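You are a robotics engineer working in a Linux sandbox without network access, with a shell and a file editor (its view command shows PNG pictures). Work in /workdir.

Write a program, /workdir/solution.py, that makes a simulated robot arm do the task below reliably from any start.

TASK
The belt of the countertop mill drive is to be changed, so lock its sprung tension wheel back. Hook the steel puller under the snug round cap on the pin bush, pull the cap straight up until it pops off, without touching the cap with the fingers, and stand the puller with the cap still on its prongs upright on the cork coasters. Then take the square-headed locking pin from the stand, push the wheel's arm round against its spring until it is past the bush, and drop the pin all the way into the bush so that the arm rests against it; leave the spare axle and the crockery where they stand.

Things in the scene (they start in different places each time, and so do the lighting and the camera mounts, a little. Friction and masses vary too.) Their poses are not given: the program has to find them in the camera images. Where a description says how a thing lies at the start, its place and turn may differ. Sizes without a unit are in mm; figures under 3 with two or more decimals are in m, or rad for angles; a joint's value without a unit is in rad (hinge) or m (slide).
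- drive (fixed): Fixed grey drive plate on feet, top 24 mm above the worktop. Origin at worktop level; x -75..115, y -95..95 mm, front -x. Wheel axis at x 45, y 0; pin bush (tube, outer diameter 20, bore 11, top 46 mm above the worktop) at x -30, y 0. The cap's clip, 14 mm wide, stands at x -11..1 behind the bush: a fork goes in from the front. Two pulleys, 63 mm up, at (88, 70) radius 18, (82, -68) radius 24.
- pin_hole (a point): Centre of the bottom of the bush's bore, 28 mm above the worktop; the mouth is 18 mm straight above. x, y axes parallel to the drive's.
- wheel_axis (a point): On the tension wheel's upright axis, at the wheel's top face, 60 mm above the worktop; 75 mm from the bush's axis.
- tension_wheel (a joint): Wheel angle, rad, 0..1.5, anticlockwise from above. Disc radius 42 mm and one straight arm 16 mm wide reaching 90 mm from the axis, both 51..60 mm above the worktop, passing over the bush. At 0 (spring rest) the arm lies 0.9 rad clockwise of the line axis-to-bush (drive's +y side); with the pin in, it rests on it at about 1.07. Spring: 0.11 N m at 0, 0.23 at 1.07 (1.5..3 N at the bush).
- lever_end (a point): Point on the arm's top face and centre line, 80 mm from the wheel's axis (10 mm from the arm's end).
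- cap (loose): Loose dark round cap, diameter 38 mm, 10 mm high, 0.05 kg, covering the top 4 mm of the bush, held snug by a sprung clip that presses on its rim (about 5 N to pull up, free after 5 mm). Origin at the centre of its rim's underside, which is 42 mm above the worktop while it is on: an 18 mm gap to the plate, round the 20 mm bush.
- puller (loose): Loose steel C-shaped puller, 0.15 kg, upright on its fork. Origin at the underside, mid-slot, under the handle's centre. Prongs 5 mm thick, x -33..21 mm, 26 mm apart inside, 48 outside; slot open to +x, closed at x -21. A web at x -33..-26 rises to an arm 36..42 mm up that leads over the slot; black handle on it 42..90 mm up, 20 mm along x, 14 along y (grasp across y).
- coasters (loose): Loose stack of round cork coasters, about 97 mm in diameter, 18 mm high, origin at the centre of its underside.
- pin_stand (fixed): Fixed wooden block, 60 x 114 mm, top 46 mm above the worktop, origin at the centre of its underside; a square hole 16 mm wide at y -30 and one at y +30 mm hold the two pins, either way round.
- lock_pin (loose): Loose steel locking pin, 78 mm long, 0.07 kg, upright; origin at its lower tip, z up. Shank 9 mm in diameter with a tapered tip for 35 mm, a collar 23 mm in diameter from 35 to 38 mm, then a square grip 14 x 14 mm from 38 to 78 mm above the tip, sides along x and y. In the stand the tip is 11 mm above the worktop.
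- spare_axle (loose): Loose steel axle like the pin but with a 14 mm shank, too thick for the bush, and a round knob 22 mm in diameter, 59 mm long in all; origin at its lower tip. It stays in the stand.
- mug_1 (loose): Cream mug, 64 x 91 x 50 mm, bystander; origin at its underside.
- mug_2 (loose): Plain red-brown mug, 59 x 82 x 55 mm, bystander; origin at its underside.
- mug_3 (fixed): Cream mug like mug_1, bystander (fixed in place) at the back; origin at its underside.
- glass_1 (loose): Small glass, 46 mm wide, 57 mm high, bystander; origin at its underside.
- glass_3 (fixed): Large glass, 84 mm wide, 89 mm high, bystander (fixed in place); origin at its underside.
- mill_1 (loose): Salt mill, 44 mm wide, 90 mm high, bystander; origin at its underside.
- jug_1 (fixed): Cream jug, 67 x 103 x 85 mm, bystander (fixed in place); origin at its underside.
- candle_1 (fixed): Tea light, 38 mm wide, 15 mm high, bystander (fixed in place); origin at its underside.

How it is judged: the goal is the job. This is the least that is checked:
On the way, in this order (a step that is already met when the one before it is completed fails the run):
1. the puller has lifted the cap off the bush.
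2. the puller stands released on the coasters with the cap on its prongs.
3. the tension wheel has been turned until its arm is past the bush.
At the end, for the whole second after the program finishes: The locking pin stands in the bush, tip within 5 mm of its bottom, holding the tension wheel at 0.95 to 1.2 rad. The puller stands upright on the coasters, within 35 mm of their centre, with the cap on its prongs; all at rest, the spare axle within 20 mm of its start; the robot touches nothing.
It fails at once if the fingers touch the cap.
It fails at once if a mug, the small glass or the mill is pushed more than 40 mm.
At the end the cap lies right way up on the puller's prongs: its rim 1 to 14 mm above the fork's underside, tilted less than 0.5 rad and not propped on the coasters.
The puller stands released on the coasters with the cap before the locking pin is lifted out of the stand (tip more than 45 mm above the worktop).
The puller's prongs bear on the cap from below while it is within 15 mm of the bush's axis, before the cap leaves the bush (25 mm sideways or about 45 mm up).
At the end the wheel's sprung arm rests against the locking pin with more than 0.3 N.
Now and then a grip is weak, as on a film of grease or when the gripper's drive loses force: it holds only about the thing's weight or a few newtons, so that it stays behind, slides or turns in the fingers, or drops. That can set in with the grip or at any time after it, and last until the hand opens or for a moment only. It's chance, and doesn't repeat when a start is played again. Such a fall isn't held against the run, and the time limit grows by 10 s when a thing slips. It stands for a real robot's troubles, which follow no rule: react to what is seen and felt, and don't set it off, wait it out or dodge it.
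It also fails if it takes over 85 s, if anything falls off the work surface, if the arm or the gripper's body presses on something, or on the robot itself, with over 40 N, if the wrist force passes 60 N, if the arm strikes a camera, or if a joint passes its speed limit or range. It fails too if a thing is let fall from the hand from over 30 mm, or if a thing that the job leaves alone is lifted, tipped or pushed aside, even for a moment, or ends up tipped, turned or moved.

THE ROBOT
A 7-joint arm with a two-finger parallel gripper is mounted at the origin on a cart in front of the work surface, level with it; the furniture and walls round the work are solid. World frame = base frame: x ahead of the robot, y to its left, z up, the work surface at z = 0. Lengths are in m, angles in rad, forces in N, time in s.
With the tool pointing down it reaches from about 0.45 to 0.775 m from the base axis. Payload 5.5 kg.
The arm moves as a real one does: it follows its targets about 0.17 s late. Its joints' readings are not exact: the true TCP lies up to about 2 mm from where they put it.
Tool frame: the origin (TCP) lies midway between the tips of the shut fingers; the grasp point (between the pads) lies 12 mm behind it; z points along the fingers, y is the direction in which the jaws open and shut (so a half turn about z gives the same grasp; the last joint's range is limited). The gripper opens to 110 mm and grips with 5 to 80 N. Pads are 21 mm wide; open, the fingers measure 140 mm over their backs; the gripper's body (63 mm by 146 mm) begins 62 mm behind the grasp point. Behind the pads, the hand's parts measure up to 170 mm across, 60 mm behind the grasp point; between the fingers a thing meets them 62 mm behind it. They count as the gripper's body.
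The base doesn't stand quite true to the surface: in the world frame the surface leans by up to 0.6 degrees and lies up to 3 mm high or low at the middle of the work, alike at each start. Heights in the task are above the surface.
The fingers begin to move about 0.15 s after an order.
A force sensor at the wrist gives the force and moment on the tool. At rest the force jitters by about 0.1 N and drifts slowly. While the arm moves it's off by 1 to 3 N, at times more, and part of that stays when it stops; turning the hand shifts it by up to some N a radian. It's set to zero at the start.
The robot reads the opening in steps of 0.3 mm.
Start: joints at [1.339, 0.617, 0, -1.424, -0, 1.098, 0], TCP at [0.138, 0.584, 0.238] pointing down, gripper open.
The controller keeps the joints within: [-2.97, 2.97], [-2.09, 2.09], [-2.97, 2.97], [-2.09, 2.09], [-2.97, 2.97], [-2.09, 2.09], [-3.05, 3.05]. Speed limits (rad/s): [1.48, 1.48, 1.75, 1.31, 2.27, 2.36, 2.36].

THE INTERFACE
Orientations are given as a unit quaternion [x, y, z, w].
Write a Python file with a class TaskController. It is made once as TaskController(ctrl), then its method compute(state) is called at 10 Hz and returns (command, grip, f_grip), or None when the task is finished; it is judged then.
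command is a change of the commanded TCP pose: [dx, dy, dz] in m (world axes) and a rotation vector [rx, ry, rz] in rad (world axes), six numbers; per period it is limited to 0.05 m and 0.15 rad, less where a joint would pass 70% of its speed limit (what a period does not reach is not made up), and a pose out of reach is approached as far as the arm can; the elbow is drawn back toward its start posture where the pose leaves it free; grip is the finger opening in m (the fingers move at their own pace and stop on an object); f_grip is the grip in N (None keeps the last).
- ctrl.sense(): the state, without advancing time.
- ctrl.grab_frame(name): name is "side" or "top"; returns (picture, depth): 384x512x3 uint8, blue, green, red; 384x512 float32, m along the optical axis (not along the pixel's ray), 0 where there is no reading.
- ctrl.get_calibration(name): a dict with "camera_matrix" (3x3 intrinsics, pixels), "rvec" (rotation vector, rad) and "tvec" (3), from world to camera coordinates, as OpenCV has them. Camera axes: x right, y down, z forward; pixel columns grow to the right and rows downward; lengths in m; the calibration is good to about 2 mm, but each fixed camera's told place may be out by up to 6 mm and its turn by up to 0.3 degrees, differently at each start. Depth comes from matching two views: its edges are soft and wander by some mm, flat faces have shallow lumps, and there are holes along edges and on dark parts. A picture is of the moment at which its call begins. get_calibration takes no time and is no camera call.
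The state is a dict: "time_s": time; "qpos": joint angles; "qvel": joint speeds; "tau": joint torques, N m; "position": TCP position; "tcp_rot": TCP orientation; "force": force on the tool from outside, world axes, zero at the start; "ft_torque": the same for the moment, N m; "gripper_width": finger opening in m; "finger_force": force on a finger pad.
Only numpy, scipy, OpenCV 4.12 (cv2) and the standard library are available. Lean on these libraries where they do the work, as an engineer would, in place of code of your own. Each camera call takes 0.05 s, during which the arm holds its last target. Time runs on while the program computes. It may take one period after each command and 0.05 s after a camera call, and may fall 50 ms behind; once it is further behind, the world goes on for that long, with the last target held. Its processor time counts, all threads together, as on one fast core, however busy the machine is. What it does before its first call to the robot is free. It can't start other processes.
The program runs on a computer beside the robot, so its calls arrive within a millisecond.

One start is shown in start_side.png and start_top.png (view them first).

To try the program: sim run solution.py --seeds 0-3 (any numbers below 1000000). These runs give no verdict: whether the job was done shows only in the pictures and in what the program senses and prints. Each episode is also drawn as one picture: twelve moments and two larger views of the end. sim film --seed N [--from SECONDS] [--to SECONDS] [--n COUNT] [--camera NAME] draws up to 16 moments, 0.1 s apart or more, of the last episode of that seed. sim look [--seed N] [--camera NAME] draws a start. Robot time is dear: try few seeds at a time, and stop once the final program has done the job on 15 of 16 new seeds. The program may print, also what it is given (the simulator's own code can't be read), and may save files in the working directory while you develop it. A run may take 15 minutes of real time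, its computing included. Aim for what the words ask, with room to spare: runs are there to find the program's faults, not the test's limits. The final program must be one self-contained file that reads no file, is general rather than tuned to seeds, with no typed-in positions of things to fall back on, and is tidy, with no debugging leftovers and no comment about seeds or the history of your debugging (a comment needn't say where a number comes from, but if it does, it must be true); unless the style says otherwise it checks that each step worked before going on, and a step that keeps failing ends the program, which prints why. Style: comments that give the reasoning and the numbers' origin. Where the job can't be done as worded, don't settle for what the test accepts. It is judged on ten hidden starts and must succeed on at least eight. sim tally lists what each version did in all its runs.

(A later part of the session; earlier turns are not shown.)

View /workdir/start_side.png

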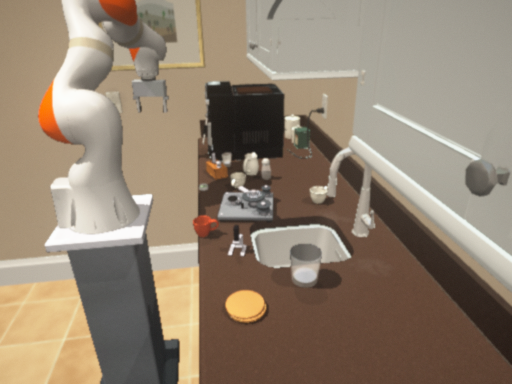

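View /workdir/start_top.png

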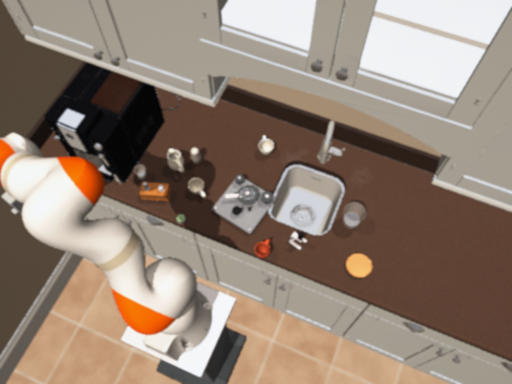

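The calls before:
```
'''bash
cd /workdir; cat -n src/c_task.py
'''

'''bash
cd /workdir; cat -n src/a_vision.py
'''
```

```text
     1	
     2	
     3	# ---------------------------------------------------------------- the job
     4	
     5	BUSH = np.array([-30.0, 0.0, 0.0])   # mm, in the drive's frame
     6	AXIS = np.array([45.0, 0.0, 0.0])
     7	PIN_IN_STAND = (0, 30, 11)
     8	CLEAR = 0.110          # the tallest things on the worktop are 90 mm high
     9	CLEAR_PARKED = 0.130   # the puller on the coasters is 108 mm high
    10	OPEN = 0.040           # 13 mm either side of the 14 mm grips
    11	FORK_BACK, FORK_LEVEL = -42, 30.5
    12	SWEEP_LEVEL = 51.5
    13	TRIES = 4
    14	CAP_TOP = ("black", (0.0, 0.0, 1.0), 1)
    15	TILTS = np.arange(-0.4, 0.25, 0.05)
    16	HAND_BALLS = np.array([(0, -45, 110, 38), (0, 45, 110, 38), (0, 0, 190, 55), (0, 0, 300, 75)]) * MM
    17	ASIDE = np.array([0.12, 0.43, 0.15, 1.0, 0])
    18	
    19	
    20	class TaskController:
    21	    def __init__(self, ctrl):
    22	        self.ctrl = ctrl
    23	        self.arm = Arm(ctrl.sense())
    24	        self.top, self.side = Camera(ctrl.get_calibration("top")), Camera(ctrl.get_calibration("side"))
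    25	        self.scene = Scene((self.top, self.side))
    26	        self.puller = None     # origin and heading, once it has left the place that the scene knows
    27	        self.cap_on_bush = True
    28	        self.pin_place = "stand", PIN_IN_STAND
    29	        self.last_quarter = None
    30	        self.program = self.job()
    31	
    32	    def compute(self, state):
    33	        self.arm.state = state
    34	        try:
    35	            return next(self.program), self.arm.opening, self.arm.grip_force
    36	        except StopIteration:
    37	            self.say("done")
    38	        except Setback as setback:
    39	            self.say(f"giving up: {setback}")
    40	        return None
    41	
    42	    def say(self, text):
    43	        print(f"{self.arm.state['time_s']:5.1f} s  {text}")
    44	
    45	    def job(self):
    46	        self.look_around()
    47	        yield from self.calibrate()
    48	        yield from self.persist(self.remove_cap, self.recover_puller)
    49	        yield from self.persist(self.lock_wheel, self.recover_pin)
    50	
    51	    def persist(self, work, recover):
    52	        for _ in range(TRIES - 1):
    53	            try:
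    54	                return (yield from work())
    55	            except Setback as setback:
    56	                self.say(f"trying again: {setback}")
    57	            yield from recover()
    58	        yield from work()
    59	
    60	    # ------------------------------------------------------------ looking
    61	
    62	    def grab(self, name, count=1):
    63	        """The mean of a few frames; the top camera's depth jitters by 5 mm from one to the next."""
    64	        pictures, depths = map(np.array, zip(*(self.ctrl.grab_frame(name) for _ in range(count))))
    65	        return pictures.mean(0), depths.sum(0) / np.maximum((depths > 0).sum(0), 1)
    66	
    67	    def look_around(self):
    68	        scene = self.scene
    69	        top, side = self.grab("top", 3), self.grab("side")
    70	        self.first_side = side[0]
    71	        self.first = survey = Survey(self.top, top)
    72	        things = (("drive", drive_model(), survey.drive(), 0.08),
    73	                  ("stand", stand_model(), survey.stand(), 0.15),
    74	                  ("puller", puller_model(), survey.puller(puller_model(), lambda place: 0.0), 0.2),
    75	                  ("coasters", coasters_model(), survey.coasters(), 0.4))
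    76	        for name, model, (origin, yaw), sigma in things:
    77	            turns = (0, np.pi) if name == "stand" else (0,)
    78	            fits = [refine(model, self.top, top, origin, yaw + t, name != "coasters") for t in turns]
    79	            scene.note_thing(name, *min(fits, key=lambda fit: fit[2].cost), sigma)
    80	        for name, model, _, sigma in things:
    81	            try:
    82	                fit = refine(model, self.side, side, scene.point(name, (0, 0, 0)), scene.yaw(name),
    83	                             name != "coasters", reach=6 if name == "drive" else 3)
    84	            except Setback:
    85	                continue
    86	            scene.note_thing(name, *fit, 1.5 * sigma)
    87	            if name == "drive":
    88	                scene.adjust()
    89	        scene.adjust()
    90	        points = self.side.cloud(side[1])
    91	        smooth = ndimage.maximum_filter(side[1], 3) - ndimage.minimum_filter(side[1], 3) < 0.04
    92	        tall = points[smooth & (side[1] > 0) & (points[..., 0] > 0.33) & (points[..., 2] > 0.08)]
    93	        self.tall = cKDTree(np.vstack([tall[::2], scene.point("coasters", (0, 0, 108))]))
    94	
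    95	    def snapshot(self, name):
    96	        state = self.ctrl.sense()
    97	        return self.grab(name), state["position"], Rot.from_quat(state["tcp_rot"]) * FLIP, state["gripper_width"]
    98	
    99	    def sight_hand(self):
   100	        frame, position, rotation, opening = self.snapshot("side")
   101	        view = View(hand_model(opening), self.side, frame, position, rotation, self.first_side).fit(turning=False)
   102	        self.scene.note_hand(view, 0.2)
   103	
   104	    def calibrate(self):
   105	        arm = self.arm
   106	        arm.opening = 0.10
   107	        inside = np.array([0.21, 0.42, 0.22, 1.1, 0])
   108	        show = np.array([0.35, -0.03, 0.14, 0.2, 0.5])
   109	        next_sighting = 0.25
   110	        for pose in arm.plan([inside, show], 0.4, 4):
   111	            yield from arm.step(pose)
   112	            if arm.state["position"][1] < next_sighting:
   113	                next_sighting -= 0.12
   114	                self.sight_hand()
   115	        yield from arm.wait(0.3)
   116	        self.sight_hand()
   117	        self.scene.adjust()
   118	        wide = self.snapshot("top")
   119	        yield from arm.jaws(OPEN, GENTLE)
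   120	        narrow = self.snapshot("top")
   121	        for (frame, position, rotation, opening), other in ((wide, narrow), (narrow, wide)):
   122	            view = View(hand_model(opening, True), self.top, frame, position, rotation, other[0][0])
   123	            self.scene.note_hand(view.fit(turning=False), 0.1)
   124	        self.scene.adjust()
   125	
   126	    def look_again(self):
   127	        """Take the empty hand aside, where neither the arm nor its shadow is on the work, and look."""
   128	        angle = bearing(self.arm.pose) + 0.2
   129	        inside = np.array([0.44 * np.cos(angle), 0.44 * np.sin(angle), ASIDE[2], *self.arm.pose[3:]])
   130	        inside[3:] += 0.2 * (ASIDE - inside)[3:]
   131	        yield from self.arm.move(np.r_[self.arm.pose[:2], ASIDE[2], self.arm.pose[3:]], inside, ASIDE)
   132	        yield from self.arm.wait(0.2)
   133	        return Survey(self.top, self.grab("top", 3))
   134	
   135	    def support(self, place):
   136	        """The height of the flat thing at a place: the drive's plate, the coasters or the worktop."""
   137	        x, y, _ = self.scene.local("drive", place)
   138	        if -75 < x < 115 and abs(y) < 95:
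   139	            return self.scene.floor(place) + 0.024
   140	        if np.hypot(*self.scene.local("coasters", place)[:2]) < 48:
   141	            return self.scene.floor(place) + 0.018
   142	        return self.scene.floor(place)
   143	
   144	    # ------------------------------------------------------------ handling
   145	
   146	    def room(self, poses):
   147	        """The least distance, over the poses, from the hand and wrist to the tall things round the work."""
   148	        poses = np.atleast_2d(poses)
   149	        rotations = Rot.from_euler("ZY", poses[:, 3:])
   150	        return min(self.tall.query(poses[:, :3] + rotations.apply(ball[:3]), distance_upper_bound=0.15)[0].min() - ball[3]
   151	                   for ball in HAND_BALLS)
   152	
   153	    def comfort(self, *poses):
   154	        """A score for choosing among ways to hold the hand: room counts up to 25 mm, reach is a must."""
   155	        too_near = max(WRIST_NEAREST + 0.002 - np.hypot(*wrist_xy(pose)) for pose in poses)
   156	        return min(self.room(poses), 0.025) - 10 * max(too_near, 0) - 0.02 * abs(poses[0][4])
   157	
   158	    def plan_grasp(self, height, tilt):
   159	        self.offset = np.array([0.012 * np.sin(tilt), 0, 0.012 * np.cos(tilt) - height])
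   160	        self.tilt = tilt
   161	
   162	    def pose_for(self, origin, yaw):
   163	        return np.r_[origin - turn(yaw).apply(self.offset), yaw, self.tilt]
   164	
   165	    def travel(self, goal, height, **pace):
   166	        arm = self.arm
   167	        start, end = arm.pose.copy(), goal.copy()
   168	        start[2], end[2] = max(height, start[2]), max(height, end[2])
   169	        room = self.room(arm.line([start, end, goal]))
   170	        if room < 0.02: self.say(f"room {room:.3f}")
   171	        if room < 0:
   172	            raise Setback("there is no room for the arm on its way")
   173	        yield from arm.move(start, end, goal, **pace)
   174	
   175	    def carry(self, goal, height, speed=0.35):
   176	        self.arm.grip_force = MEDIUM
   177	        yield from self.travel(goal, height - self.offset[2], speed=speed, ease=6)
   178	
   179	    def grasp(self, name, aim):
   180	        arm = self.arm
   181	        arm.opening = OPEN
   182	        if np.linalg.norm(aim()[:2] - arm.pose[:2]) > 0.003 or abs(aim()[3] - arm.pose[3]) > 0.1:
   183	            yield from self.travel(raised(aim(), 0.06), CLEAR_PARKED + 0.01)
   184	            yield from arm.settle()
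   185	            self.sight_hand()
   186	            self.scene.adjust()
   187	            yield from arm.move(raised(aim(), 0.055), ease=1)
   188	        yield from arm.move(aim(), speed=0.1, ease=3, limit=6)
   189	        yield from arm.settle()
   190	        yield from arm.jaws(0, GENTLE)
   191	        arm.grip_force = MEDIUM
   192	        yield from arm.wait(0.2)
   193	        if not 0.012 < arm.state["gripper_width"] < 0.0155:
   194	            raise Setback(f"the jaws have not closed squarely on the {name}")
   195	        arm.holding = name
   196	        yield from arm.wait(0.1)
   197	
   198	    def let_go(self):
   199	        self.arm.holding = None
   200	        yield from self.arm.jaws(OPEN, GENTLE)
   201	
   202	    def touch_down(self, pose, most):
   203	        """Lower the held thing onto a flat support, which it should meet at `pose`.
   204	
   205	        If it has slid down in the fingers, by up to `most`, it is pressed back up with the
   206	        loosest grip. Returns how much higher than expected the hand is at the contact.
   207	        """
   208	        arm = self.arm
   209	        arm.grip_force = GENTLE
   210	        height = yield from arm.feel_down(pose[2] + 0.002, pose[2] - 0.012)
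   211	        if height is not None and height > pose[2] + most:
   212	            raise Setback(f"the {arm.holding} has met something too early")
   213	        if height is not None and height > pose[2] + 0.006:
   214	            self.say(f"the {arm.holding} has slid {(height - pose[2]) / MM:.0f} mm; pressing it back")
   215	            arm.grip_force = LOOSE
   216	            yield from arm.wait(0.2)
   217	            yield from arm.move(raised(pose, 0.003), speed=0.02, ease=2, limit=30)
   218	            yield from arm.wait(0.2)
   219	            arm.grip_force = GENTLE
   220	            yield from arm.wait(0.2)
   221	            yield from arm.move(raised(pose, 0.005), ease=1, limit=60)
   222	            yield from arm.wait(0.2)
   223	            height = yield from arm.feel_down(pose[2] + 0.005, pose[2] - 0.012)
   224	        if height is None:
   225	            raise Setback(f"nothing was felt under the {arm.holding}")
   226	        self.say(f"down {(height - pose[2]) / MM:.1f}")
   227	        return height - pose[2]
   228	
   229	    def gauge(self, pose, most, clearance):
   230	        """Touch the drive's plate, correct the held thing's height by that, and lift it clear."""
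   231	        self.offset[2] -= yield from self.touch_down(pose, most)
   232	        yield from self.arm.move(raised(self.arm.pose, clearance), speed=0.08, ease=2, limit=60)
   233	        yield from self.arm.wait(0.2)
   234	
   235	    def set_down(self, pose):
   236	        yield from self.arm.settle()
   237	        yield from self.touch_down(pose, 0.05)
   238	        yield from self.let_go()
   239	
   240	    # ------------------------------------------------------------ the cap
   241	
   242	    def remove_cap(self):
   243	        yield from self.take_puller()
   244	        if self.cap_on_bush:
   245	            yield from self.hook_cap()
   246	            yield from self.pull_cap()
   247	        yield from self.park_puller()
   248	
   249	    def puller_pose(self):
   250	        return self.puller or (self.scene.point("puller", (0, 0, 0)), self.scene.yaw("puller"))
   251	
   252	    def take_puller(self):
   253	        def aim():
   254	            origin, yaw = self.puller_pose()
   255	            return self.pose_for(origin, bearing(origin) + np.clip(wrap(yaw - bearing(origin)), -3.1, 3.1))
   256	
   257	        def score(tilt):
   258	            self.plan_grasp(0.061, tilt)
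   259	            return self.comfort(aim(), raised(aim(), CLEAR), self.fork_at(FORK_BACK, 24), self.fork_at(0, 110))
   260	
   261	        self.plan_grasp(0.061, max(TILTS, key=score))
   262	        self.say(f"tilt {self.tilt:.2f} {score(self.tilt):.3f}")
   263	        for _ in range(TRIES):
   264	            yield from self.grasp("puller", aim)
   265	            if not self.arm.slack:
   266	                self.home = self.arm.pose
   267	                return
   268	            self.say("the grip is slack; gripping again")
   269	            yield from self.let_go()
   270	        raise Setback("the gripper has no force")
   271	
   272	    def fork_at(self, x, z, y=0):
   273	        return self.pose_for(self.scene.point("drive", BUSH + [x, y, z]), self.scene.yaw("drive"))
   274	
   275	    def fork_place(self):
   276	        """Where the held puller should be now, in mm from the foot of the bush's axis."""
   277	        pose = self.arm.pose
   278	        return self.scene.local("drive", pose[:3] + turn(pose[3]).apply(self.offset)) - BUSH
   279	
   280	    def hook_cap(self):
   281	        arm = self.arm
   282	        x, y, _ = self.fork_place()
   283	        if np.hypot(x, y) < -FORK_BACK:
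   284	            arm.grip_force = GENTLE
   285	            yield from arm.move(raised(arm.pose, 0.005), self.fork_at(min(x, 0), FORK_LEVEL), speed=0.03, ease=2, limit=4)
   286	        else:
   287	            yield from self.carry(self.fork_at(FORK_BACK, 90), CLEAR)
   288	            yield from arm.settle()
   289	            yield from self.gauge(self.fork_at(FORK_BACK, 24), 0.022, (FORK_LEVEL - 24) * MM)
   290	        yield from self.slide_fork_in()
   291	        arm.grip_force = FIRM
   292	        yield from arm.wait(0.3)
   293	        if arm.slack:
   294	            raise Setback("the grip has gone slack")
   295	
   296	    def slide_fork_in(self):
   297	        arm = self.arm
   298	        for y in (0, 4, -4):
   299	            if y:
   300	                x, last_y, _ = self.fork_place()
   301	                yield from arm.move(self.fork_at(x - 8, FORK_LEVEL, last_y), self.fork_at(x - 8, FORK_LEVEL, y), speed=0.04, ease=1, limit=60)
   302	                yield from arm.wait(0.3)
   303	            try:
   304	                yield from arm.move(self.fork_at(0, FORK_LEVEL, y), speed=0.035, ease=2, limit=4)
   305	                return
   306	            except Blocked:
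   307	                x = self.fork_place()[0]
   308	                self.say(f"the fork is stopped {-x:.0f} mm short")
   309	            if x > -12:
   310	                yield from arm.move(self.fork_at(x - 5, FORK_LEVEL, y), speed=0.04, ease=2, limit=60)
   311	                return
   312	        raise Setback("the fork does not go round the bush")
   313	
   314	    def pull_cap(self):
   315	        arm = self.arm
   316	        before = yield from arm.steady_force()
   317	        peak = 0
   318	        for pose in arm.plan([raised(arm.pose, 0.018)], 0.012, 1):
   319	            yield from arm.step(pose)
   320	            if before[2] - arm.force[2] > 2 and peak < 2:
   321	                self.say(f"contact {(arm.state['position'][2] - self.fork_at(0, 37)[2]) / MM:.1f}")
   322	            peak = max(peak, before[2] - arm.force[2])
   323	            if peak > 20:
   324	                yield from arm.halt()
   325	                raise Setback("the fork is caught")
   326	        load = before[2] - (yield from arm.steady_force(1))[2]
   327	        if load > 1.8:
   328	            raise Setback("the cap is still holding the puller back")
   329	        yield from arm.move(raised(arm.pose, 0.045), speed=0.08, ease=3)
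   330	        self.say(f"cap pulled with {peak:.1f} N; {load:.1f}")
   331	
   332	    def park_puller(self):
   333	        arm, scene = self.arm, self.scene
   334	        centre = scene.point("coasters", (0, 0, 18))
   335	        options = [self.pose_for(centre + turn(yaw).apply([0.005, 0, 0]), yaw) for yaw in np.arange(-1.6, 1.7, 0.2)]
   336	        pose = max(options, key=lambda p: self.comfort(raised(p, 0.03), raised(p, CLEAR)) - 0.003 * abs(p[3] - arm.pose[3]))
   337	        self.home = pose
   338	        yield from self.carry(raised(pose, 0.05), CLEAR, speed=0.25)
   339	        yield from self.set_down(pose)
   340	        survey = yield from self.look_again()
   341	        model = puller_model(with_cap=True)
   342	        origin, yaw = survey.search("puller on the coasters", model, [centre], AROUND, 7, self.first.frame[0])
   343	        origin, yaw, from_top = refine(model, self.top, survey.frame, origin, yaw, backdrop=self.first.frame[0])
   344	        if np.linalg.norm(origin - centre) > 0.025:
   345	            raise Setback("the puller is not near the coasters' centre")
   346	        shades = [from_top.colours[CAP_TOP].mean()]
   347	        with contextlib.suppress(Setback):
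   348	            from_side = View(model, self.side, self.grab("side"), origin, turn(yaw), self.first_side).fit()
   349	            shades.append(from_side.colours[CAP_TOP].mean())
   350	        self.say(f"parked {survey.scores} {np.round(shades)}")
   351	        if min(shades) > 90:
   352	            raise Setback("the cap is not on the prongs")
   353	
   354	    def dev_sight(self):
   355	        frame, position, rotation, opening = self.snapshot("side")
   356	        view = View(hand_model(opening), self.side, frame, position, rotation, self.first_side).fit(turning=False)
   357	        c, p, uv, _ = self.scene.hand_seen[-1]
   358	        self.say(f"sight drive {(view.change[:2] * c.depth_of(position) / .37).round(1)} stand {((uv - c.project(p)) * c.depth_of(p) / .37).round(1)}")
   359	
   360	    def recover_puller(self):
   361	        arm, scene = self.arm, self.scene
   362	        try:
   363	            if arm.holding:
   364	                x, y, z = self.fork_place()
   365	                if np.hypot(x, y) < 12 and z < 55:
   366	                    yield from self.set_down(self.fork_at(x, 24, y))
   367	                else:
   368	                    if np.hypot(x, y) < 50 and z < 55:
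   369	                        yield from arm.move(self.fork_at(FORK_BACK - 5, z, y), speed=0.05)
   370	                    yield from self.carry(raised(self.home, 0.045), CLEAR, speed=0.25)
   371	                    yield from self.set_down(self.home)
   372	        except Setback as setback:
   373	            self.say(f"while putting the puller down: {setback}")
   374	        yield from self.let_go()
   375	        survey = yield from self.look_again()
   376	        backdrop = self.backdrop_without_puller()
   377	        origin, yaw = survey.puller(puller_model(), self.support, backdrop)
   378	        origin, yaw, _ = refine(puller_model(), self.top, survey.frame, origin, yaw, backdrop=backdrop)
   379	        self.puller = origin, yaw
   380	        cap = scene.point("drive", BUSH + [0, 0, 52])
   381	        self.cap_on_bush = (np.hypot(*(origin - cap)[:2]) < 0.035
   382	                            or survey.brightness_at(cap) < self.first.brightness_at(cap) + 15)
   383	        self.say(f"refound {survey.scores} {origin.round(4)} {yaw:.2f} {self.cap_on_bush}")
   384	
   385	    def backdrop_without_puller(self):
   386	        """The first top picture, with the puller painted out."""
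   387	        picture = self.first.frame[0]
   388	        points = self.scene.point("puller", (0, 0, 0)) + turn(self.scene.yaw("puller")).apply(puller_model().points)
   389	        mask = cv2.fillConvexPoly(np.zeros(picture.shape[:2], np.uint8),
   390	                                  cv2.convexHull(np.round(self.top.project(points)).astype(np.int32)), 1)
   391	        return cv2.inpaint(picture.astype(np.uint8), cv2.dilate(mask, np.ones((5, 5))), 3, cv2.INPAINT_TELEA).astype(float)
   392	
   393	    # ------------------------------------------------------------ the pin
   394	
   395	    def lock_wheel(self):
   396	        yield from self.take_pin()
   397	        yield from self.push_arm()
   398	        yield from self.seat_pin()
   399	
   400	    def take_pin(self):
   401	        scene = self.scene
   402	
   403	        def aim(quarter):
   404	            return self.pose_for(scene.point("stand", PIN_IN_STAND), wrap(scene.yaw("stand") + quarter * np.pi / 2))
   405	
   406	        def score(choice):
   407	            tilt, self.follow, quarter = choice
   408	            self.plan_grasp(0.057, tilt)
   409	            across = self.last_quarter is not None and (quarter - self.last_quarter) % 2
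   410	            return (self.comfort(aim(quarter), raised(aim(quarter), CLEAR_PARKED), self.pin_at(1.25, 130),
   411	                                 self.pin_at(0, 28), self.pin_at(0, 110))
   412	                    + 0.003 * self.follow - 0.001 * abs(aim(quarter)[3]) + 0.004 * across)
   413	
   414	        choice = max(itertools.product(TILTS, (0.6, 0), range(4)), key=score)
   415	        self.say(f"choice {np.round(choice, 2)} {score(choice):.3f}")
   416	        tilt, self.follow, quarter = choice
   417	        self.plan_grasp(0.057, tilt)
   418	        self.last_quarter = quarter
   419	        for _ in range(TRIES):
   420	            yield from self.grasp("pin", lambda: aim(quarter))
   421	            if not self.arm.slack:
   422	                self.home = self.arm.pose
   423	                return
   424	            self.say("the grip is slack; gripping again")
   425	            yield from self.let_go()
   426	        raise Setback("the gripper has no force")
   427	
   428	    def pin_at(self, angle, z):
   429	        tip = self.scene.point("drive", AXIS + [-75 * np.cos(angle), 75 * np.sin(angle), z])
   430	        return self.pose_for(tip, self.scene.yaw("drive") - self.follow * angle)
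   431	
   432	    def push_arm(self):
   433	        arm = self.arm
   434	        yield from self.carry(self.pin_at(1.25, 90), CLEAR_PARKED)
   435	        yield from arm.settle()
   436	        self.dev_sight()
   437	        yield from self.gauge(self.pin_at(1.25, 24), 0.034, (SWEEP_LEVEL - 24) * MM)
   438	        if arm.slack:
   439	            raise Setback("the grip has gone slack")
   440	        arm.grip_force = MEDIUM
   441	        free = yield from arm.steady_force(1)
   442	        arc = [self.pin_at(angle, SWEEP_LEVEL) for angle in np.linspace(1.2, -0.04, 12)]
   443	        yield from arm.move(*arc, self.pin_at(0, SWEEP_LEVEL), speed=0.06, ease=3, limit=7)
   444	        yield from arm.wait(0.3)
   445	        spring = turn(-self.scene.yaw("drive")).apply((yield from arm.steady_force(1)) - free)
   446	        self.say(f"spring {spring.round(1)}")
   447	        if spring[1] < 1:
   448	            raise Setback("the wheel's arm is not pressing on the pin")
   449	
   450	    def find_hole(self, seated, above, miss, shifts, speed):
   451	        """Lower the pin toward `seated`, at each of the shifts in turn, until it goes in."""
   452	        arm = self.arm
   453	        for shift in shifts:
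   454	            start = raised(seated, above) + np.r_[turn(seated[3]).apply([*shift, 0]) * MM, 0, 0]
   455	            if np.any(shift):
   456	                start[2] = max(above + seated[2], arm.pose[2] + 0.004)
   457	                yield from arm.move(np.r_[arm.pose[:2], start[2:]], start, speed=0.03, ease=1, limit=60)
   458	                yield from arm.wait(0.2)
   459	            height = yield from arm.feel_down(seated[2] + 0.002, seated[2] - 0.011, speed, into_hole=True)
   460	            if height is None:
   461	                raise Setback("the pin has met nothing")
   462	            self.say(f"depth {(height - seated[2]) / MM:.1f} lateral {turn(-seated[3]).apply((arm.pose - seated)[:3] / MM).round(1)}")
   463	            if height - seated[2] < miss:
   464	                return
   465	        raise Setback("the pin does not go into the hole")
   466	
   467	    def seat_pin(self):
   468	        scene = self.scene
   469	        shifts = [(0, 0), (4, 0), (-4, 0), (2, -3.5), (-2, -3.5), (2, 3.5), (-2, 3.5)]
   470	        yield from self.find_hole(self.pin_at(0, 28), 0.023, 0.009, shifts, 0.009)
   471	        yield from self.let_go()
   472	        survey = yield from self.look_again()
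   473	        heights = [survey.height_at(np.array([scene.point("drive", AXIS + [-r * np.cos(a), r * np.sin(a), 60]) for r in (60, 70, 80)]))
   474	                   for a in (0.9, -0.2)]
   475	        self.say(f"arm heights {np.round(heights, 3)} pin {survey.height_at(scene.point('drive', BUSH + [0, 0, 100])):.3f}")
   476	        if heights[1] < heights[0] + 0.01:
   477	            raise Setback("the wheel's arm has sprung back")
   478	
   479	    def recover_pin(self):
   480	        arm, scene = self.arm, self.scene
   481	        try:
   482	            if arm.holding:
   483	                x, y, z = scene.local("drive", arm.pose[:3] + turn(arm.pose[3]).apply(self.offset)) - AXIS
   484	                if abs(np.hypot(x, y) - 75) < 10 and z < 62:
   485	                    yield from arm.move(raised(arm.pose, max(0, SWEEP_LEVEL - z) * MM), speed=0.04, limit=30)
   486	                    yield from arm.move(*[self.pin_at(a, SWEEP_LEVEL) for a in np.linspace(np.arctan2(y, -x), 1.25, 10)], speed=0.08)
   487	                yield from self.carry(raised(self.home, 0.07), CLEAR_PARKED, speed=0.25)
   488	                arm.grip_force = GENTLE
   489	                yield from arm.settle()
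   490	                yield from self.find_hole(self.home, 0.04, 0.031, [(0, 0), (9, 0), (-9, 0), (18, 0), (-18, 0)], 0.03)
   491	        except Setback as setback:
   492	            self.say(f"while putting the pin back: {setback}")
   493	        yield from self.let_go()
   494	        survey = yield from self.look_again()
   495	        head = survey.height_at(scene.point("stand", (0, 30, 80)))
   496	        self.say(f"head {head:.3f}")
   497	        if head < 0.06:
   498	            raise Setback("the pin is not in the stand")
```

```text
     1	import contextlib
     2	import itertools
     3	
     4	import cv2
     5	import numpy as np
     6	from scipy import ndimage
     7	from scipy.optimize import least_squares
     8	from scipy.spatial import cKDTree
     9	from scipy.spatial.transform import Rotation as Rot
    10	
    11	cv2.setNumThreads(1)  # processor time counts for all threads together
    12	
    13	MM = 1e-3
    14	UP = np.array([0.0, 0.0, 1.0])
    15	AROUND = np.linspace(-np.pi, np.pi, 24, endpoint=False)
    16	
    17	
    18	class Setback(Exception):
    19	    """A step did not work; the message says what was seen or felt."""
    20	
    21	
    22	class Blocked(Setback):
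    23	    """A motion was stopped by an unexpected force."""
    24	
    25	
    26	def turn(yaw, tilt=0.0):
    27	    """Heading about the vertical, then a lean of the z axis toward that heading."""
    28	    return Rot.from_euler("ZY", [yaw, tilt])
    29	
    30	
    31	def wrap(angle):
    32	    return (angle + np.pi) % (2 * np.pi) - np.pi
    33	
    34	
    35	# ---------------------------------------------------------------- shapes
    36	
    37	# Rough colours (blue, green, red) of each material's lit top and its sides, read off the
    38	# pictures. They only seed the search: every fit works out the actual colours.
    39	SHADES = {
    40	    "steel": ((215, 215, 215), (110, 110, 110)),
    41	    "black": ((25, 25, 25), (15, 15, 15)),
    42	    "plate": ((170, 170, 170), (80, 80, 80)),
    43	    "wood": ((60, 130, 220), (30, 75, 135)),
    44	    "cork": ((95, 170, 235), (50, 100, 150)),
    45	    "hand": ((120, 120, 120), (120, 120, 120)),
    46	    None: ((100, 100, 100), (100, 100, 100)),  # hides what is behind it, but is left out of the fit
    47	}
    48	
    49	
    50	class Model:
    51	    """A thing made of upright prisms, sizes in mm. Its anchor is the point that fits report.
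    52	
    53	    Faces with the same material, direction and tag share one colour.
    54	    """
    55	
    56	    def __init__(self, anchor):
    57	        self.anchor = np.array(anchor) * MM
    58	        self.points = np.zeros((0, 3))
    59	        self.outward = np.zeros((0, 3))
    60	        self.faces = []
    61	
    62	    def prism(self, outline, z, material, tag, round_sides):
    63	        n, first = len(outline), len(self.points)
    64	        points = np.vstack([np.c_[outline, np.full(n, height)] for height in z]) * MM
    65	        centre = points.mean(0)
    66	        outward = np.sign(points - centre)
    67	        if round_sides:
    68	            outward[:, :2] = (points - centre)[:, :2] / np.hypot(*(points - centre)[0, :2])
    69	        self.points = np.vstack([self.points, points])
    70	        self.outward = np.vstack([self.outward, outward])
    71	        faces = [(np.arange(n), -UP), (np.arange(n) + n, UP)]
    72	        for i in range(n):
    73	            j = (i + 1) % n
    74	            dx, dy = outline[j] - outline[i]
    75	            faces.append((np.array([i, j, j + n, i + n]), np.array([dy, -dx, 0]) / np.hypot(dx, dy)))
    76	        for corners, normal in faces:
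    77	            direction = (0.0, 0.0, 0.0) if round_sides and not normal[2] else tuple(normal + 0.0)
    78	            self.faces.append((corners + first, normal, (material, direction, tag), z[0], centre))
    79	        return self
    80	
    81	    def box(self, x, y, z, material, tag=0):
    82	        (x0, x1), (y0, y1) = sorted(x), sorted(y)
    83	        return self.prism(np.array([(x0, y0), (x1, y0), (x1, y1), (x0, y1)]), z, material, tag, False)
    84	
    85	    def disc(self, x, y, radius, z, material, tag=0):
    86	        a = np.linspace(0, 2 * np.pi, 24 if radius > 15 else 12, endpoint=False)
    87	        return self.prism(np.c_[x + radius * np.cos(a), y + radius * np.sin(a)], z, material, tag, True)
    88	
    89	    def visible_faces(self, eye):
    90	        """(corners, colour key) of the faces turned to the eye, the hindmost first."""
    91	        sense = 1 if eye[2] > 0 else -1
    92	        faces = [f for f in self.faces if f[1] @ (eye - self.points[f[0][0]]) > 0]
    93	        faces.sort(key=lambda f: (sense * f[3], -np.linalg.norm(f[4] - eye)))
    94	        return [(f[0], f[2]) for f in faces]
    95	
    96	
    97	# Sizes are the task's. Those it doesn't give (plate thickness, the stand's foot, the width of
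    98	# the puller's web and arm, details of the hand) were fitted to camera pictures.
    99	
   100	def drive_model():
   101	    """Only the plate's outline is fitted: the parts on it are mixed up with their shadows."""
   102	    model = Model((20, 0, 24)).box((-75, 115), (-95, 95), (12.5, 24), "plate")
   103	    for x, y, radius, top in ((45, 0, 50, 66), (88, 70, 22, 66), (82, -68, 28, 66),
   104	                              (-30, 0, 26, 52), (-5, 63, 14, 60), (10, -33, 14, 50)):
   105	        model.disc(x, y, radius, (24, top), None)
   106	    return model
   107	
   108	
   109	def puller_model(with_cap=False):
   110	    model = Model((-5, 0, 30))
   111	    for side in (-1, 1):
   112	        model.box((-21, 21), (13 * side, 24 * side), (0, 5), "steel", side)
   113	    model.box((-33, -21), (-24, 24), (0, 5), "steel")
   114	    model.box((-33, -26), (-12, 12), (5, 36), "steel")
   115	    model.box((-33, 10), (-11, 11), (36, 42), "steel", 2)
   116	    if with_cap:
   117	        model.disc(0, 0, 19, (5, 15), "black", 1)
   118	    return model.box((-10, 10), (-7, 7), (42, 90), "black")
   119	
   120	
   121	def add_pin(model, y=0, tip=0, shank=True):
   122	    if shank:
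   123	        model.disc(0, y, 4.5, (tip + 1, tip + 35), "steel", 1)
   124	    model.disc(0, y, 11.5, (tip + 35, tip + 38), "steel")
   125	    return model.box((-7, 7), (y - 7, y + 7), (tip + 38, tip + 78), "steel")
   126	
   127	
   128	def stand_model():
   129	    """The locking pin is in the hole at +y, the spare axle in the other."""
   130	    model = Model((0, 0, 46)).box((-31, 31), (-58, 58), (0, 8), "wood", 1)
   131	    model.box((-29, 29), (-56, 56), (8, 46), "wood")
   132	    return add_pin(model, 30, 11, shank=False).disc(0, -30, 11, (46, 70), "steel")
   133	
   134	
   135	def coasters_model():
   136	    return Model((0, 0, 18)).disc(0, 0, 48.5, (0, 18), "cork")
   137	
   138	
   139	def hand_model(opening, fingers_only=False):
   140	    """Origin at the TCP, z toward the wrist. Cut into patches, as the arm shades it unevenly."""
   141	    inner = opening / 2 / MM
   142	    body = None if fingers_only else "hand"
   143	    model = Model((0, 0, 25 if fingers_only else 60))
   144	    for side in (-1, 1):
   145	        finger = (side * (inner + 3), side * (inner + 14.6))
   146	        model.box((-10.5, 10.5), (side * inner, finger[0]), (0, 26), "black", side)
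   147	        model.box((-10.7, 10.7), finger, (0, 26), "hand", side)
   148	        model.box((-10.7, 10.7), finger, (26, 75), "hand", 2 * side)
   149	        model.box((-15, 15), (finger[0], side * (inner + 30)), (67, 75), None)
   150	    edges = np.linspace(-72.5, 72.5, 4)
   151	    for i in range(3):
   152	        model.box((-24, 24), edges[i:i + 2], (75, 110), body, 3 + i)
   153	        model.box((-24, 24), edges[i:i + 2], (110, 145), body, 6 + i)
   154	    return model.disc(0, 0, 42, (145, 157), None).disc(0, 0, 52, (157, 195), None)
   155	
   156	
   157	# ---------------------------------------------------------------- vision
   158	
   159	class Camera:
   160	    """A pinhole camera whose told pose can be corrected."""
   161	
   162	    def __init__(self, calibration):
   163	        self.K = np.array(calibration["camera_matrix"], float)
   164	        self.told_R = Rot.from_rotvec(np.ravel(calibration["rvec"])).as_matrix()
   165	        self.told_place = -self.told_R.T @ np.ravel(calibration["tvec"])
   166	        self.correct(np.zeros(6))
   167	
   168	    def correct(self, error):
   169	        self.R = cv2.Rodrigues(np.array(error[:3]))[0] @ self.told_R
   170	        self.place = self.told_place + error[3:]
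   171	
   172	    def project(self, points):
   173	        h = (points - self.place) @ (self.K @ self.R).T
   174	        return h[..., :2] / h[..., 2:]
   175	
   176	    def depth_of(self, points):
   177	        return (points - self.place) @ self.R[2]
   178	
   179	    def rays(self, uv):
   180	        return np.concatenate([uv, np.ones_like(uv[..., :1])], -1) @ np.linalg.inv(self.K).T @ self.R
   181	
   182	    def at_height(self, uv, z):
   183	        rays = self.rays(np.asarray(uv, float))
   184	        return self.place + rays * ((z - self.place[2]) / rays[..., 2:])
   185	
   186	    def cloud(self, depth):
   187	        v, u = np.indices(depth.shape, float)
   188	        return self.place + self.rays(np.stack([u, v], -1)) * depth[..., None]
   189	
   190	
   191	class View:
   192	    """Fits a drawing of a model to one picture, to a fraction of a pixel.
   193	
   194	    A pixel is 2 to 4 mm and depth is lumpy by several mm, so precise places come from the
   195	    colour picture: the model is drawn and blurred as the camera would, the faces' colours are
   196	    solved for, and the drawing is shifted and turned until it matches.
   197	    """
   198	
   199	    FINE = 5       # drawn pixels per camera pixel, each way
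   200	    BLUR = 0.83    # px; the cameras' blur, fitted to their pictures
   201	    OUTLIER = 10   # grey levels; larger misfits (shadows, neighbours) lose their weight
   202	    RIDGE = 0.3    # pull of SHADES, in pixels: it only matters for faces that barely show
   203	    # A shadow dims the brown worktop without changing its hue, so that change counts less.
   204	    BROWN = np.array([0.40, 0.52, 0.75])
   205	    WEIGH = np.eye(3) - 0.75 * np.outer(BROWN, BROWN)
   206	
   207	    def __init__(self, model, camera, frame, position, rotation, backdrop=None, pad=6):
   208	        self.model, self.camera, self.rotation = model, camera, rotation
   209	        self.centre = position + rotation.apply(model.anchor)
   210	        picture, depth = frame
   211	        points = position + rotation.apply(model.points)
   212	        uv = camera.project(points)
   213	        self.low = np.floor(uv.min(0)).astype(int) - pad
   214	        high = np.ceil(uv.max(0)).astype(int) + pad + 1
   215	        if np.any(self.low < 0) or np.any(high > picture.shape[1::-1]):
   216	            raise Setback("a thing is out of a camera's view")
   217	        self.window = np.s_[self.low[1]:high[1], self.low[0]:high[0]]
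   218	        self.picture = picture[self.window].astype(np.float32)
   219	        self.backdrop = None if backdrop is None else backdrop[self.window].astype(np.float32)
   220	        self.hidden = (depth[self.window] > 0) & (depth[self.window] < camera.depth_of(points).min() - 0.04)
   221	        self.faces = model.visible_faces(rotation.inv().apply(camera.place - position))
   222	        keys = list(dict.fromkeys(key for _, key in self.faces))
   223	        self.layer = {key: i + 1 for i, key in enumerate(keys)}  # layer 0 is the background
   224	        self.ignored = [self.layer[key] for key in keys if key[0] is None]
   225	        self.shades = np.array([SHADES[key[0]][int(rotation.apply(key[1])[2] < 0.5)] for key in keys], float)
   226	        rows, columns = np.indices(np.multiply(self.hidden.shape, self.FINE)) // self.FINE
   227	        self.bins = (rows * self.hidden.shape[1] + columns) * (len(keys) + 1)
   228	        self.change = np.zeros(3)  # shift in columns and rows, turn about the vertical
   229	
   230	    @property
   231	    def uv(self):
   232	        return self.camera.project(self.centre) + self.change[:2]
   233	
   234	    def draw(self, change):
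   235	        """The share of each pixel that each layer covers."""
   236	        # OpenCV fills half a drawn pixel past a polygon's edge; shrink the solids by as much.
   237	        spill = 0.5 / self.FINE * self.camera.depth_of(self.centre) / self.camera.K[0, 0]
   238	        local = self.model.points - self.model.anchor - spill * self.model.outward
   239	        points = self.centre + (turn(change[2]) * self.rotation).apply(local)
   240	        uv = self.camera.project(points) + change[:2] - self.low
   241	        fine = np.round(((uv + 0.5) * self.FINE - 0.5) * 16).astype(np.int32)
   242	        canvas = np.zeros(self.bins.shape, np.uint8)
   243	        for corners, key in self.faces:
   244	            cv2.fillConvexPoly(canvas, fine[corners], self.layer[key], cv2.LINE_8, 4)
   245	        shape = (*self.hidden.shape, len(self.layer) + 1)
   246	        cover = np.bincount((self.bins + canvas).ravel(), minlength=np.prod(shape)).reshape(shape)
   247	        return cv2.GaussianBlur(cover.astype(np.float32) / self.FINE ** 2, (5, 5), self.BLUR)
   248	
   249	    def background(self, cover):
   250	        """An earlier picture without the thing if there is one, else its surroundings spread inward."""
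   251	        if self.backdrop is not None:
   252	            return self.backdrop
   253	        free = (~ndimage.binary_dilation(cover[..., 0] < 0.97)).astype(np.float32)
   254	        known = np.dstack([self.picture * free[..., None], free])
   255	        spread = cv2.GaussianBlur(known, (0, 0), 1.2) + 1e-3 * cv2.GaussianBlur(known, (0, 0), 5)
   256	        return spread[..., :3] / (spread[..., 3:] + 1e-12)
   257	
   258	    def fit(self, turning=True, rounds=12):
   259	        """Robust Gauss-Newton; the colours are eliminated by linear least squares in each round."""
   260	        steps = np.array([0.3, 0.3, 0.6 / max(self.hidden.shape)])[:3 if turning else 2]
   261	        for count in range(rounds):
   262	            cover = self.draw(self.change)
   263	            ignored = cover[..., self.ignored].sum(-1)
   264	            self.mask = mask = (ndimage.binary_dilation(1 - cover[..., 0] - ignored > 0.03, iterations=2)
   265	                                & ~ndimage.binary_dilation(self.hidden) & (ignored < 0.1))
   266	            if mask.sum() < 30:
   267	                raise Setback("a thing is hidden from a camera")
   268	            behind = self.background(cover)[mask]
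   269	            faces = cover[mask][:, 1:]
   270	            target = self.picture[mask] - cover[mask][:, :1] * behind
   271	            weight = np.ones((len(faces), 1))
   272	            for _ in range(3):
   273	                normal = faces.T @ (faces * weight) + self.RIDGE * np.eye(faces.shape[1])
   274	                colours = np.linalg.solve(normal, faces.T @ (target * weight) + self.RIDGE * self.shades)
   275	                residual = (target - faces @ colours) @ self.WEIGH
   276	                misfit = (residual ** 2).sum(1, keepdims=True) / self.OUTLIER ** 2
   277	                weight = 1 / (1 + misfit / (4 if count < 2 else 1))  # lenient at first, to pull in
   278	            down, right = np.gradient(cover, axis=(0, 1))
   279	            slopes = [-right, -down]
   280	            if turning:
   281	                nudge = np.array([0, 0, steps[2]])
   282	                slopes.append((self.draw(self.change + nudge) - self.draw(self.change - nudge)) / (2 * steps[2]))
   283	            J = np.hstack([(s[mask][:, :1] * behind + s[mask][:, 1:] @ colours) @ self.WEIGH for s in slopes])
   284	            J = (J - faces @ np.linalg.solve(normal, faces.T @ (J * weight))) * np.sqrt(weight)
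   285	            J = np.stack([part.ravel() for part in np.hsplit(J, len(steps))], 1)
   286	            step = np.linalg.solve(J.T @ J + np.diag(steps ** -2), J.T @ (residual * np.sqrt(weight)).ravel())
   287	            self.change[:len(steps)] += np.clip(step, -3 * steps, 3 * steps)
   288	            if count > 1 and np.all(abs(step) < 0.1 * steps):
   289	                break
   290	        self.cost = np.log1p(misfit).mean()
   291	        self.colours = dict(zip(self.layer, colours))
   292	        self.residual = residual
   293	        # Standard error of the shift for an OUTLIER-sized misfit: large when little of it shows.
   294	        self.doubt = self.OUTLIER * np.sqrt(np.diag(np.linalg.inv(J.T @ J + np.diag(steps ** -2))))
   295	        return self
   296	
   297	    def match(self, reach):
   298	        """Shift by up to `reach` px (at most the pad) to the best correlation, and return that.
   299	
   300	        With a backdrop, what is matched is the change from it.
   301	        """
   302	        inner = np.s_[reach:-reach, reach:-reach]
   303	        cover = self.draw(self.change)[inner]
   304	        if self.backdrop is None:
   305	            seen, behind = self.picture, np.median(self.picture, (0, 1))
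   306	        else:
   307	            seen, behind = self.picture - self.backdrop, self.backdrop[inner]
   308	        template = (cover[..., 1:] @ self.shades - (1 - cover[..., :1]) * behind).astype(np.float32)
   309	        _, score, _, at = cv2.minMaxLoc(cv2.matchTemplate(seen, template, cv2.TM_CCOEFF_NORMED))
   310	        self.change[:2] += np.subtract(at, reach)
   311	        return score
   312	
   313	
   314	def refine(model, camera, frame, origin, yaw, turning=True, reach=0, backdrop=None):
   315	    """A thing's origin (at the same height) and heading from one picture, and the fitted view."""
   316	    for search in (reach, 0):  # the second pass draws it from the improved pose
   317	        view = View(model, camera, frame, origin, turn(yaw), backdrop, pad=5 + search)
   318	        if search:
   319	            view.match(search)
   320	        view.fit(turning)
   321	        yaw += view.change[2]
   322	        origin = camera.at_height(view.uv, origin[2] + model.anchor[2]) - turn(yaw).apply(model.anchor)
   323	    return origin, yaw, view
   324	
   325	
   326	def blobs(mask, least):
   327	    """Connected regions of at least so many pixels, the largest first."""
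   328	    _, labels, stats, _ = cv2.connectedComponentsWithStats(mask.astype(np.uint8))
   329	    areas = stats[:, cv2.CC_STAT_AREA]
   330	    return [labels == i for i in 1 + np.argsort(-areas[1:]) if areas[i] >= least]
   331	
   332	
   333	def pixels(mask):
   334	    return np.argwhere(mask)[:, ::-1].astype(float)
   335	
   336	
   337	class Survey:
   338	    """Finds things roughly, by colour and height, in one frame of the top camera."""
   339	
   340	    def __init__(self, camera, frame):
   341	        self.camera, self.frame = camera, frame
   342	        picture, depth = frame
   343	        self.points = points = camera.cloud(depth)
   344	        self.blue, self.green, self.red = np.moveaxis(picture.astype(float) + 1, -1, 0)
   345	        # In front of the cart, within the arm's reach, and no taller than the things listed.
   346	        self.area = ((depth > 0) & (points[..., 0] > 0.25) & (abs(points[..., 2]) < 0.16)
   347	                     & (np.hypot(points[..., 0], points[..., 1]) < 0.85))
   348	        worktop = self.area & (abs(points[..., 2]) < 0.02) & (self.blue < 0.8 * self.red) & (self.red < 140)
   349	        plane = np.linalg.lstsq(np.c_[points[worktop][:, :2], np.ones(worktop.sum())],
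   350	                                points[worktop][:, 2], rcond=None)[0]
   351	        self.height = points[..., 2] - points[..., :2] @ plane[:2] - plane[2]
   352	        self.worktop_red = np.median(self.red[worktop])
   353	        self.scores = {}
   354	        self.tint = np.median((self.blue / self.red)[worktop])
   355	        self.grey = self.blue > 1.25 * self.tint * self.red
   356	        self.orange = (self.area & (self.red > 1.6 * self.worktop_red)
   357	                       & (self.blue < 0.55 * self.red) & (self.green > 0.45 * self.red))
   358	
   359	    def middle(self, mask, z):
   360	        """The point of the worktop under the middle of a region that is at height z."""
   361	        return self.camera.at_height(pixels(mask), z).mean(0) * [1, 1, 0]
   362	
   363	    def height_at(self, point):
   364	        """The height that the camera measures where it would see this point."""
   365	        return ndimage.map_coordinates(self.height, self.camera.project(point)[..., ::-1].reshape(-1, 2).T, order=1).mean()
   366	
   367	    def brightness_at(self, point):
   368	        u, v = np.round(self.camera.project(point)).astype(int)
   369	        return self.frame[0][v - 2:v + 3, u - 2:u + 3].mean()
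   370	
   371	    def search(self, name, model, places, yaws, reach, backdrop=None):
   372	        """The origin near one of the places, and the heading, at which the model's drawing correlates best."""
   373	        best, found = 0.5, None  # the things themselves score 0.7 to 0.95
   374	        for place in places:
   375	            for yaw in yaws:
   376	                view = View(model, self.camera, self.frame, place, turn(yaw), backdrop, pad=reach + 2)
   377	                score = view.match(reach)
   378	                if score > best:
   379	                    anchor = self.camera.at_height(view.uv, place[2] + model.anchor[2])
   380	                    best, found = score, (anchor - turn(yaw).apply(model.anchor), yaw)
   381	        if found is None:
   382	            raise Setback(f"no {name} is to be seen")
   383	        self.scores[name] = round(best, 2)
   384	        return found
   385	
   386	    def drive(self):
   387	        grey = self.area & self.grey & (self.height > 0.012) & (self.height < 0.075)
   388	        for plate in blobs(ndimage.binary_opening(grey, iterations=2), 800):
   389	            flat = pixels(ndimage.binary_opening(plate & (self.height < 0.034)))
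   390	            centre, _, angle = cv2.minAreaRect(self.camera.at_height(flat, 0.024)[:, :2].astype(np.float32))
   391	            # The wheel and the pulleys stand on the plate's back half.
   392	            back = self.points[plate & (self.height > 0.05)][:, :2].mean(0) - centre
   393	            yaw = max(np.radians(angle) + np.arange(4) * np.pi / 2, key=lambda a: back @ [np.cos(a), np.sin(a)])
   394	            origin = np.r_[centre, 0] - turn(yaw).apply([0.02, 0, 0])
   395	            return self.search("drive", drive_model(), [origin], wrap(yaw) + np.linspace(-0.24, 0.24, 9), 6)
   396	        raise Setback("no drive is to be seen")
   397	
   398	    def coasters(self):
   399	        places = [self.middle(cork, 0.018) for cork in blobs(self.orange & (self.height < 0.03), 150)]
   400	        return self.search("stack of coasters", coasters_model(), places, [0.0], 6)
   401	
   402	    def stand(self):
   403	        wood = ndimage.binary_closing(self.orange & (self.height > 0.031), iterations=3)
   404	        return self.search("pin stand", stand_model(), [self.middle(w, 0.046) for w in blobs(wood, 100)], AROUND, 7)
   405	
   406	    def puller(self, model, support, backdrop=None):
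   407	        """Looked for at every small raised black spot, which may be its handle.
   408	
   409	        `support` gives the height of what it would stand on at a place.
   410	        """
   411	        dark = self.area & (self.frame[0].max(2) < 0.7 * self.worktop_red) & (self.height > 0.035)
   412	        if backdrop is not None:
   413	            dark &= backdrop.max(2) > 0.7 * self.worktop_red
   414	        places = []
   415	        for spot in blobs(dark, 3):
   416	            if spot.sum() < 150:
   417	                base = support(self.middle(spot, 0.08))
   418	                places.append(self.middle(spot, base + 0.072) + base * UP)
   419	        return self.search("upright puller", model, places, AROUND, 3 if backdrop is None else 5, backdrop)
   420	
   421	
   422	class Scene:
   423	    """Where things are in the arm's own frame.
   424	
   425	    The told camera poses can put a thing over 10 mm off, and the pin has 1 mm of play. So both
   426	    cameras, the worktop's plane and the things' poses are adjusted together to agree with
   427	    sightings of the things and of the hand, whose place the arm reports.
   428	    """
   429	
   430	    # Standard deviations, about 0.6 of the task's bounds: a camera's turn (0.3 degrees) and
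   431	    # place (6 mm); the worktop's lean (0.6 degrees) and height (3 mm).
   432	    SPREAD = np.array(2 * ([0.003] * 3 + [0.0035] * 3) + [0.006, 0.006, 0.002])
   433	    MIDDLE = np.array([0.5, 0.0])  # of the arm's working area; the worktop's height is taken here
   434	
   435	    def __init__(self, cameras):
   436	        self.cameras = cameras
   437	        self.errors = np.zeros(len(self.SPREAD))
   438	        self.poses = {}        # name: x, y, yaw
   439	        self.thing_seen = []   # camera, name, anchor, uv, yaw, their standard deviations
   440	        self.hand_seen = []    # camera, point, uv, its standard deviation
   441	
   442	    def floor(self, xy):
   443	        return self.errors[12:14] @ (xy[:2] - self.MIDDLE) + self.errors[14]
   444	
   445	    def point(self, name, local_mm):
   446	        x, y, yaw = self.poses[name]
   447	        lx, ly, lz = np.multiply(local_mm, MM)
   448	        xy = np.array([x + lx * np.cos(yaw) - ly * np.sin(yaw), y + lx * np.sin(yaw) + ly * np.cos(yaw)])
   449	        return np.r_[xy, self.floor(xy) + lz]
   450	
   451	    def local(self, name, point):
   452	        """The inverse of `point`."""
   453	        return turn(-self.yaw(name)).apply(point - self.point(name, (0, 0, 0))) / MM
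   454	
   455	    def yaw(self, name):
   456	        return self.poses[name][2]
   457	
   458	    def note_thing(self, name, origin, yaw, view, sigma):
   459	        self.poses.setdefault(name, np.r_[origin[:2], yaw])
   460	        yaw_sigma = np.hypot(3 * sigma / max(view.hidden.shape), view.doubt[2]) if len(view.doubt) > 2 else 10.0
   461	        self.thing_seen.append((view.camera, name, view.model.anchor / MM, view.uv, yaw,
   462	                                np.hypot(sigma, view.doubt[:2]), yaw_sigma))
   463	
   464	    def note_hand(self, view, sigma):
   465	        self.hand_seen.append((view.camera, view.centre, view.uv, np.hypot(sigma, view.doubt[:2])))
   466	
   467	    def adjust(self):
   468	        names = list(self.poses)
   469	
   470	        def residuals(x):
   471	            self.errors = x[:15] * self.SPREAD
   472	            self.poses = dict(zip(names, x[15:].reshape(-1, 3) * MM))
   473	            for camera, error in zip(self.cameras, (self.errors[:6], self.errors[6:12])):
   474	                camera.correct(error)
   475	            out = [x[:15]]
   476	            for camera, point, uv, sigma in self.hand_seen:
   477	                out.append((camera.project(point) - uv) / sigma)
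   478	            for camera, name, anchor, uv, yaw, sigma, yaw_sigma in self.thing_seen:
   479	                out.append((camera.project(self.point(name, anchor)) - uv) / sigma)
   480	                out.append([wrap(self.yaw(name) - yaw) / yaw_sigma])
   481	            return np.concatenate(out)
   482	
   483	        start = np.r_[self.errors / self.SPREAD, np.ravel([self.poses[name] for name in names]) / MM]
   484	        best = least_squares(residuals, start, loss="soft_l1", f_scale=2.0, x_scale="jac", ftol=1e-3, max_nfev=15)
   485	        self.res = residuals(best.x)
```

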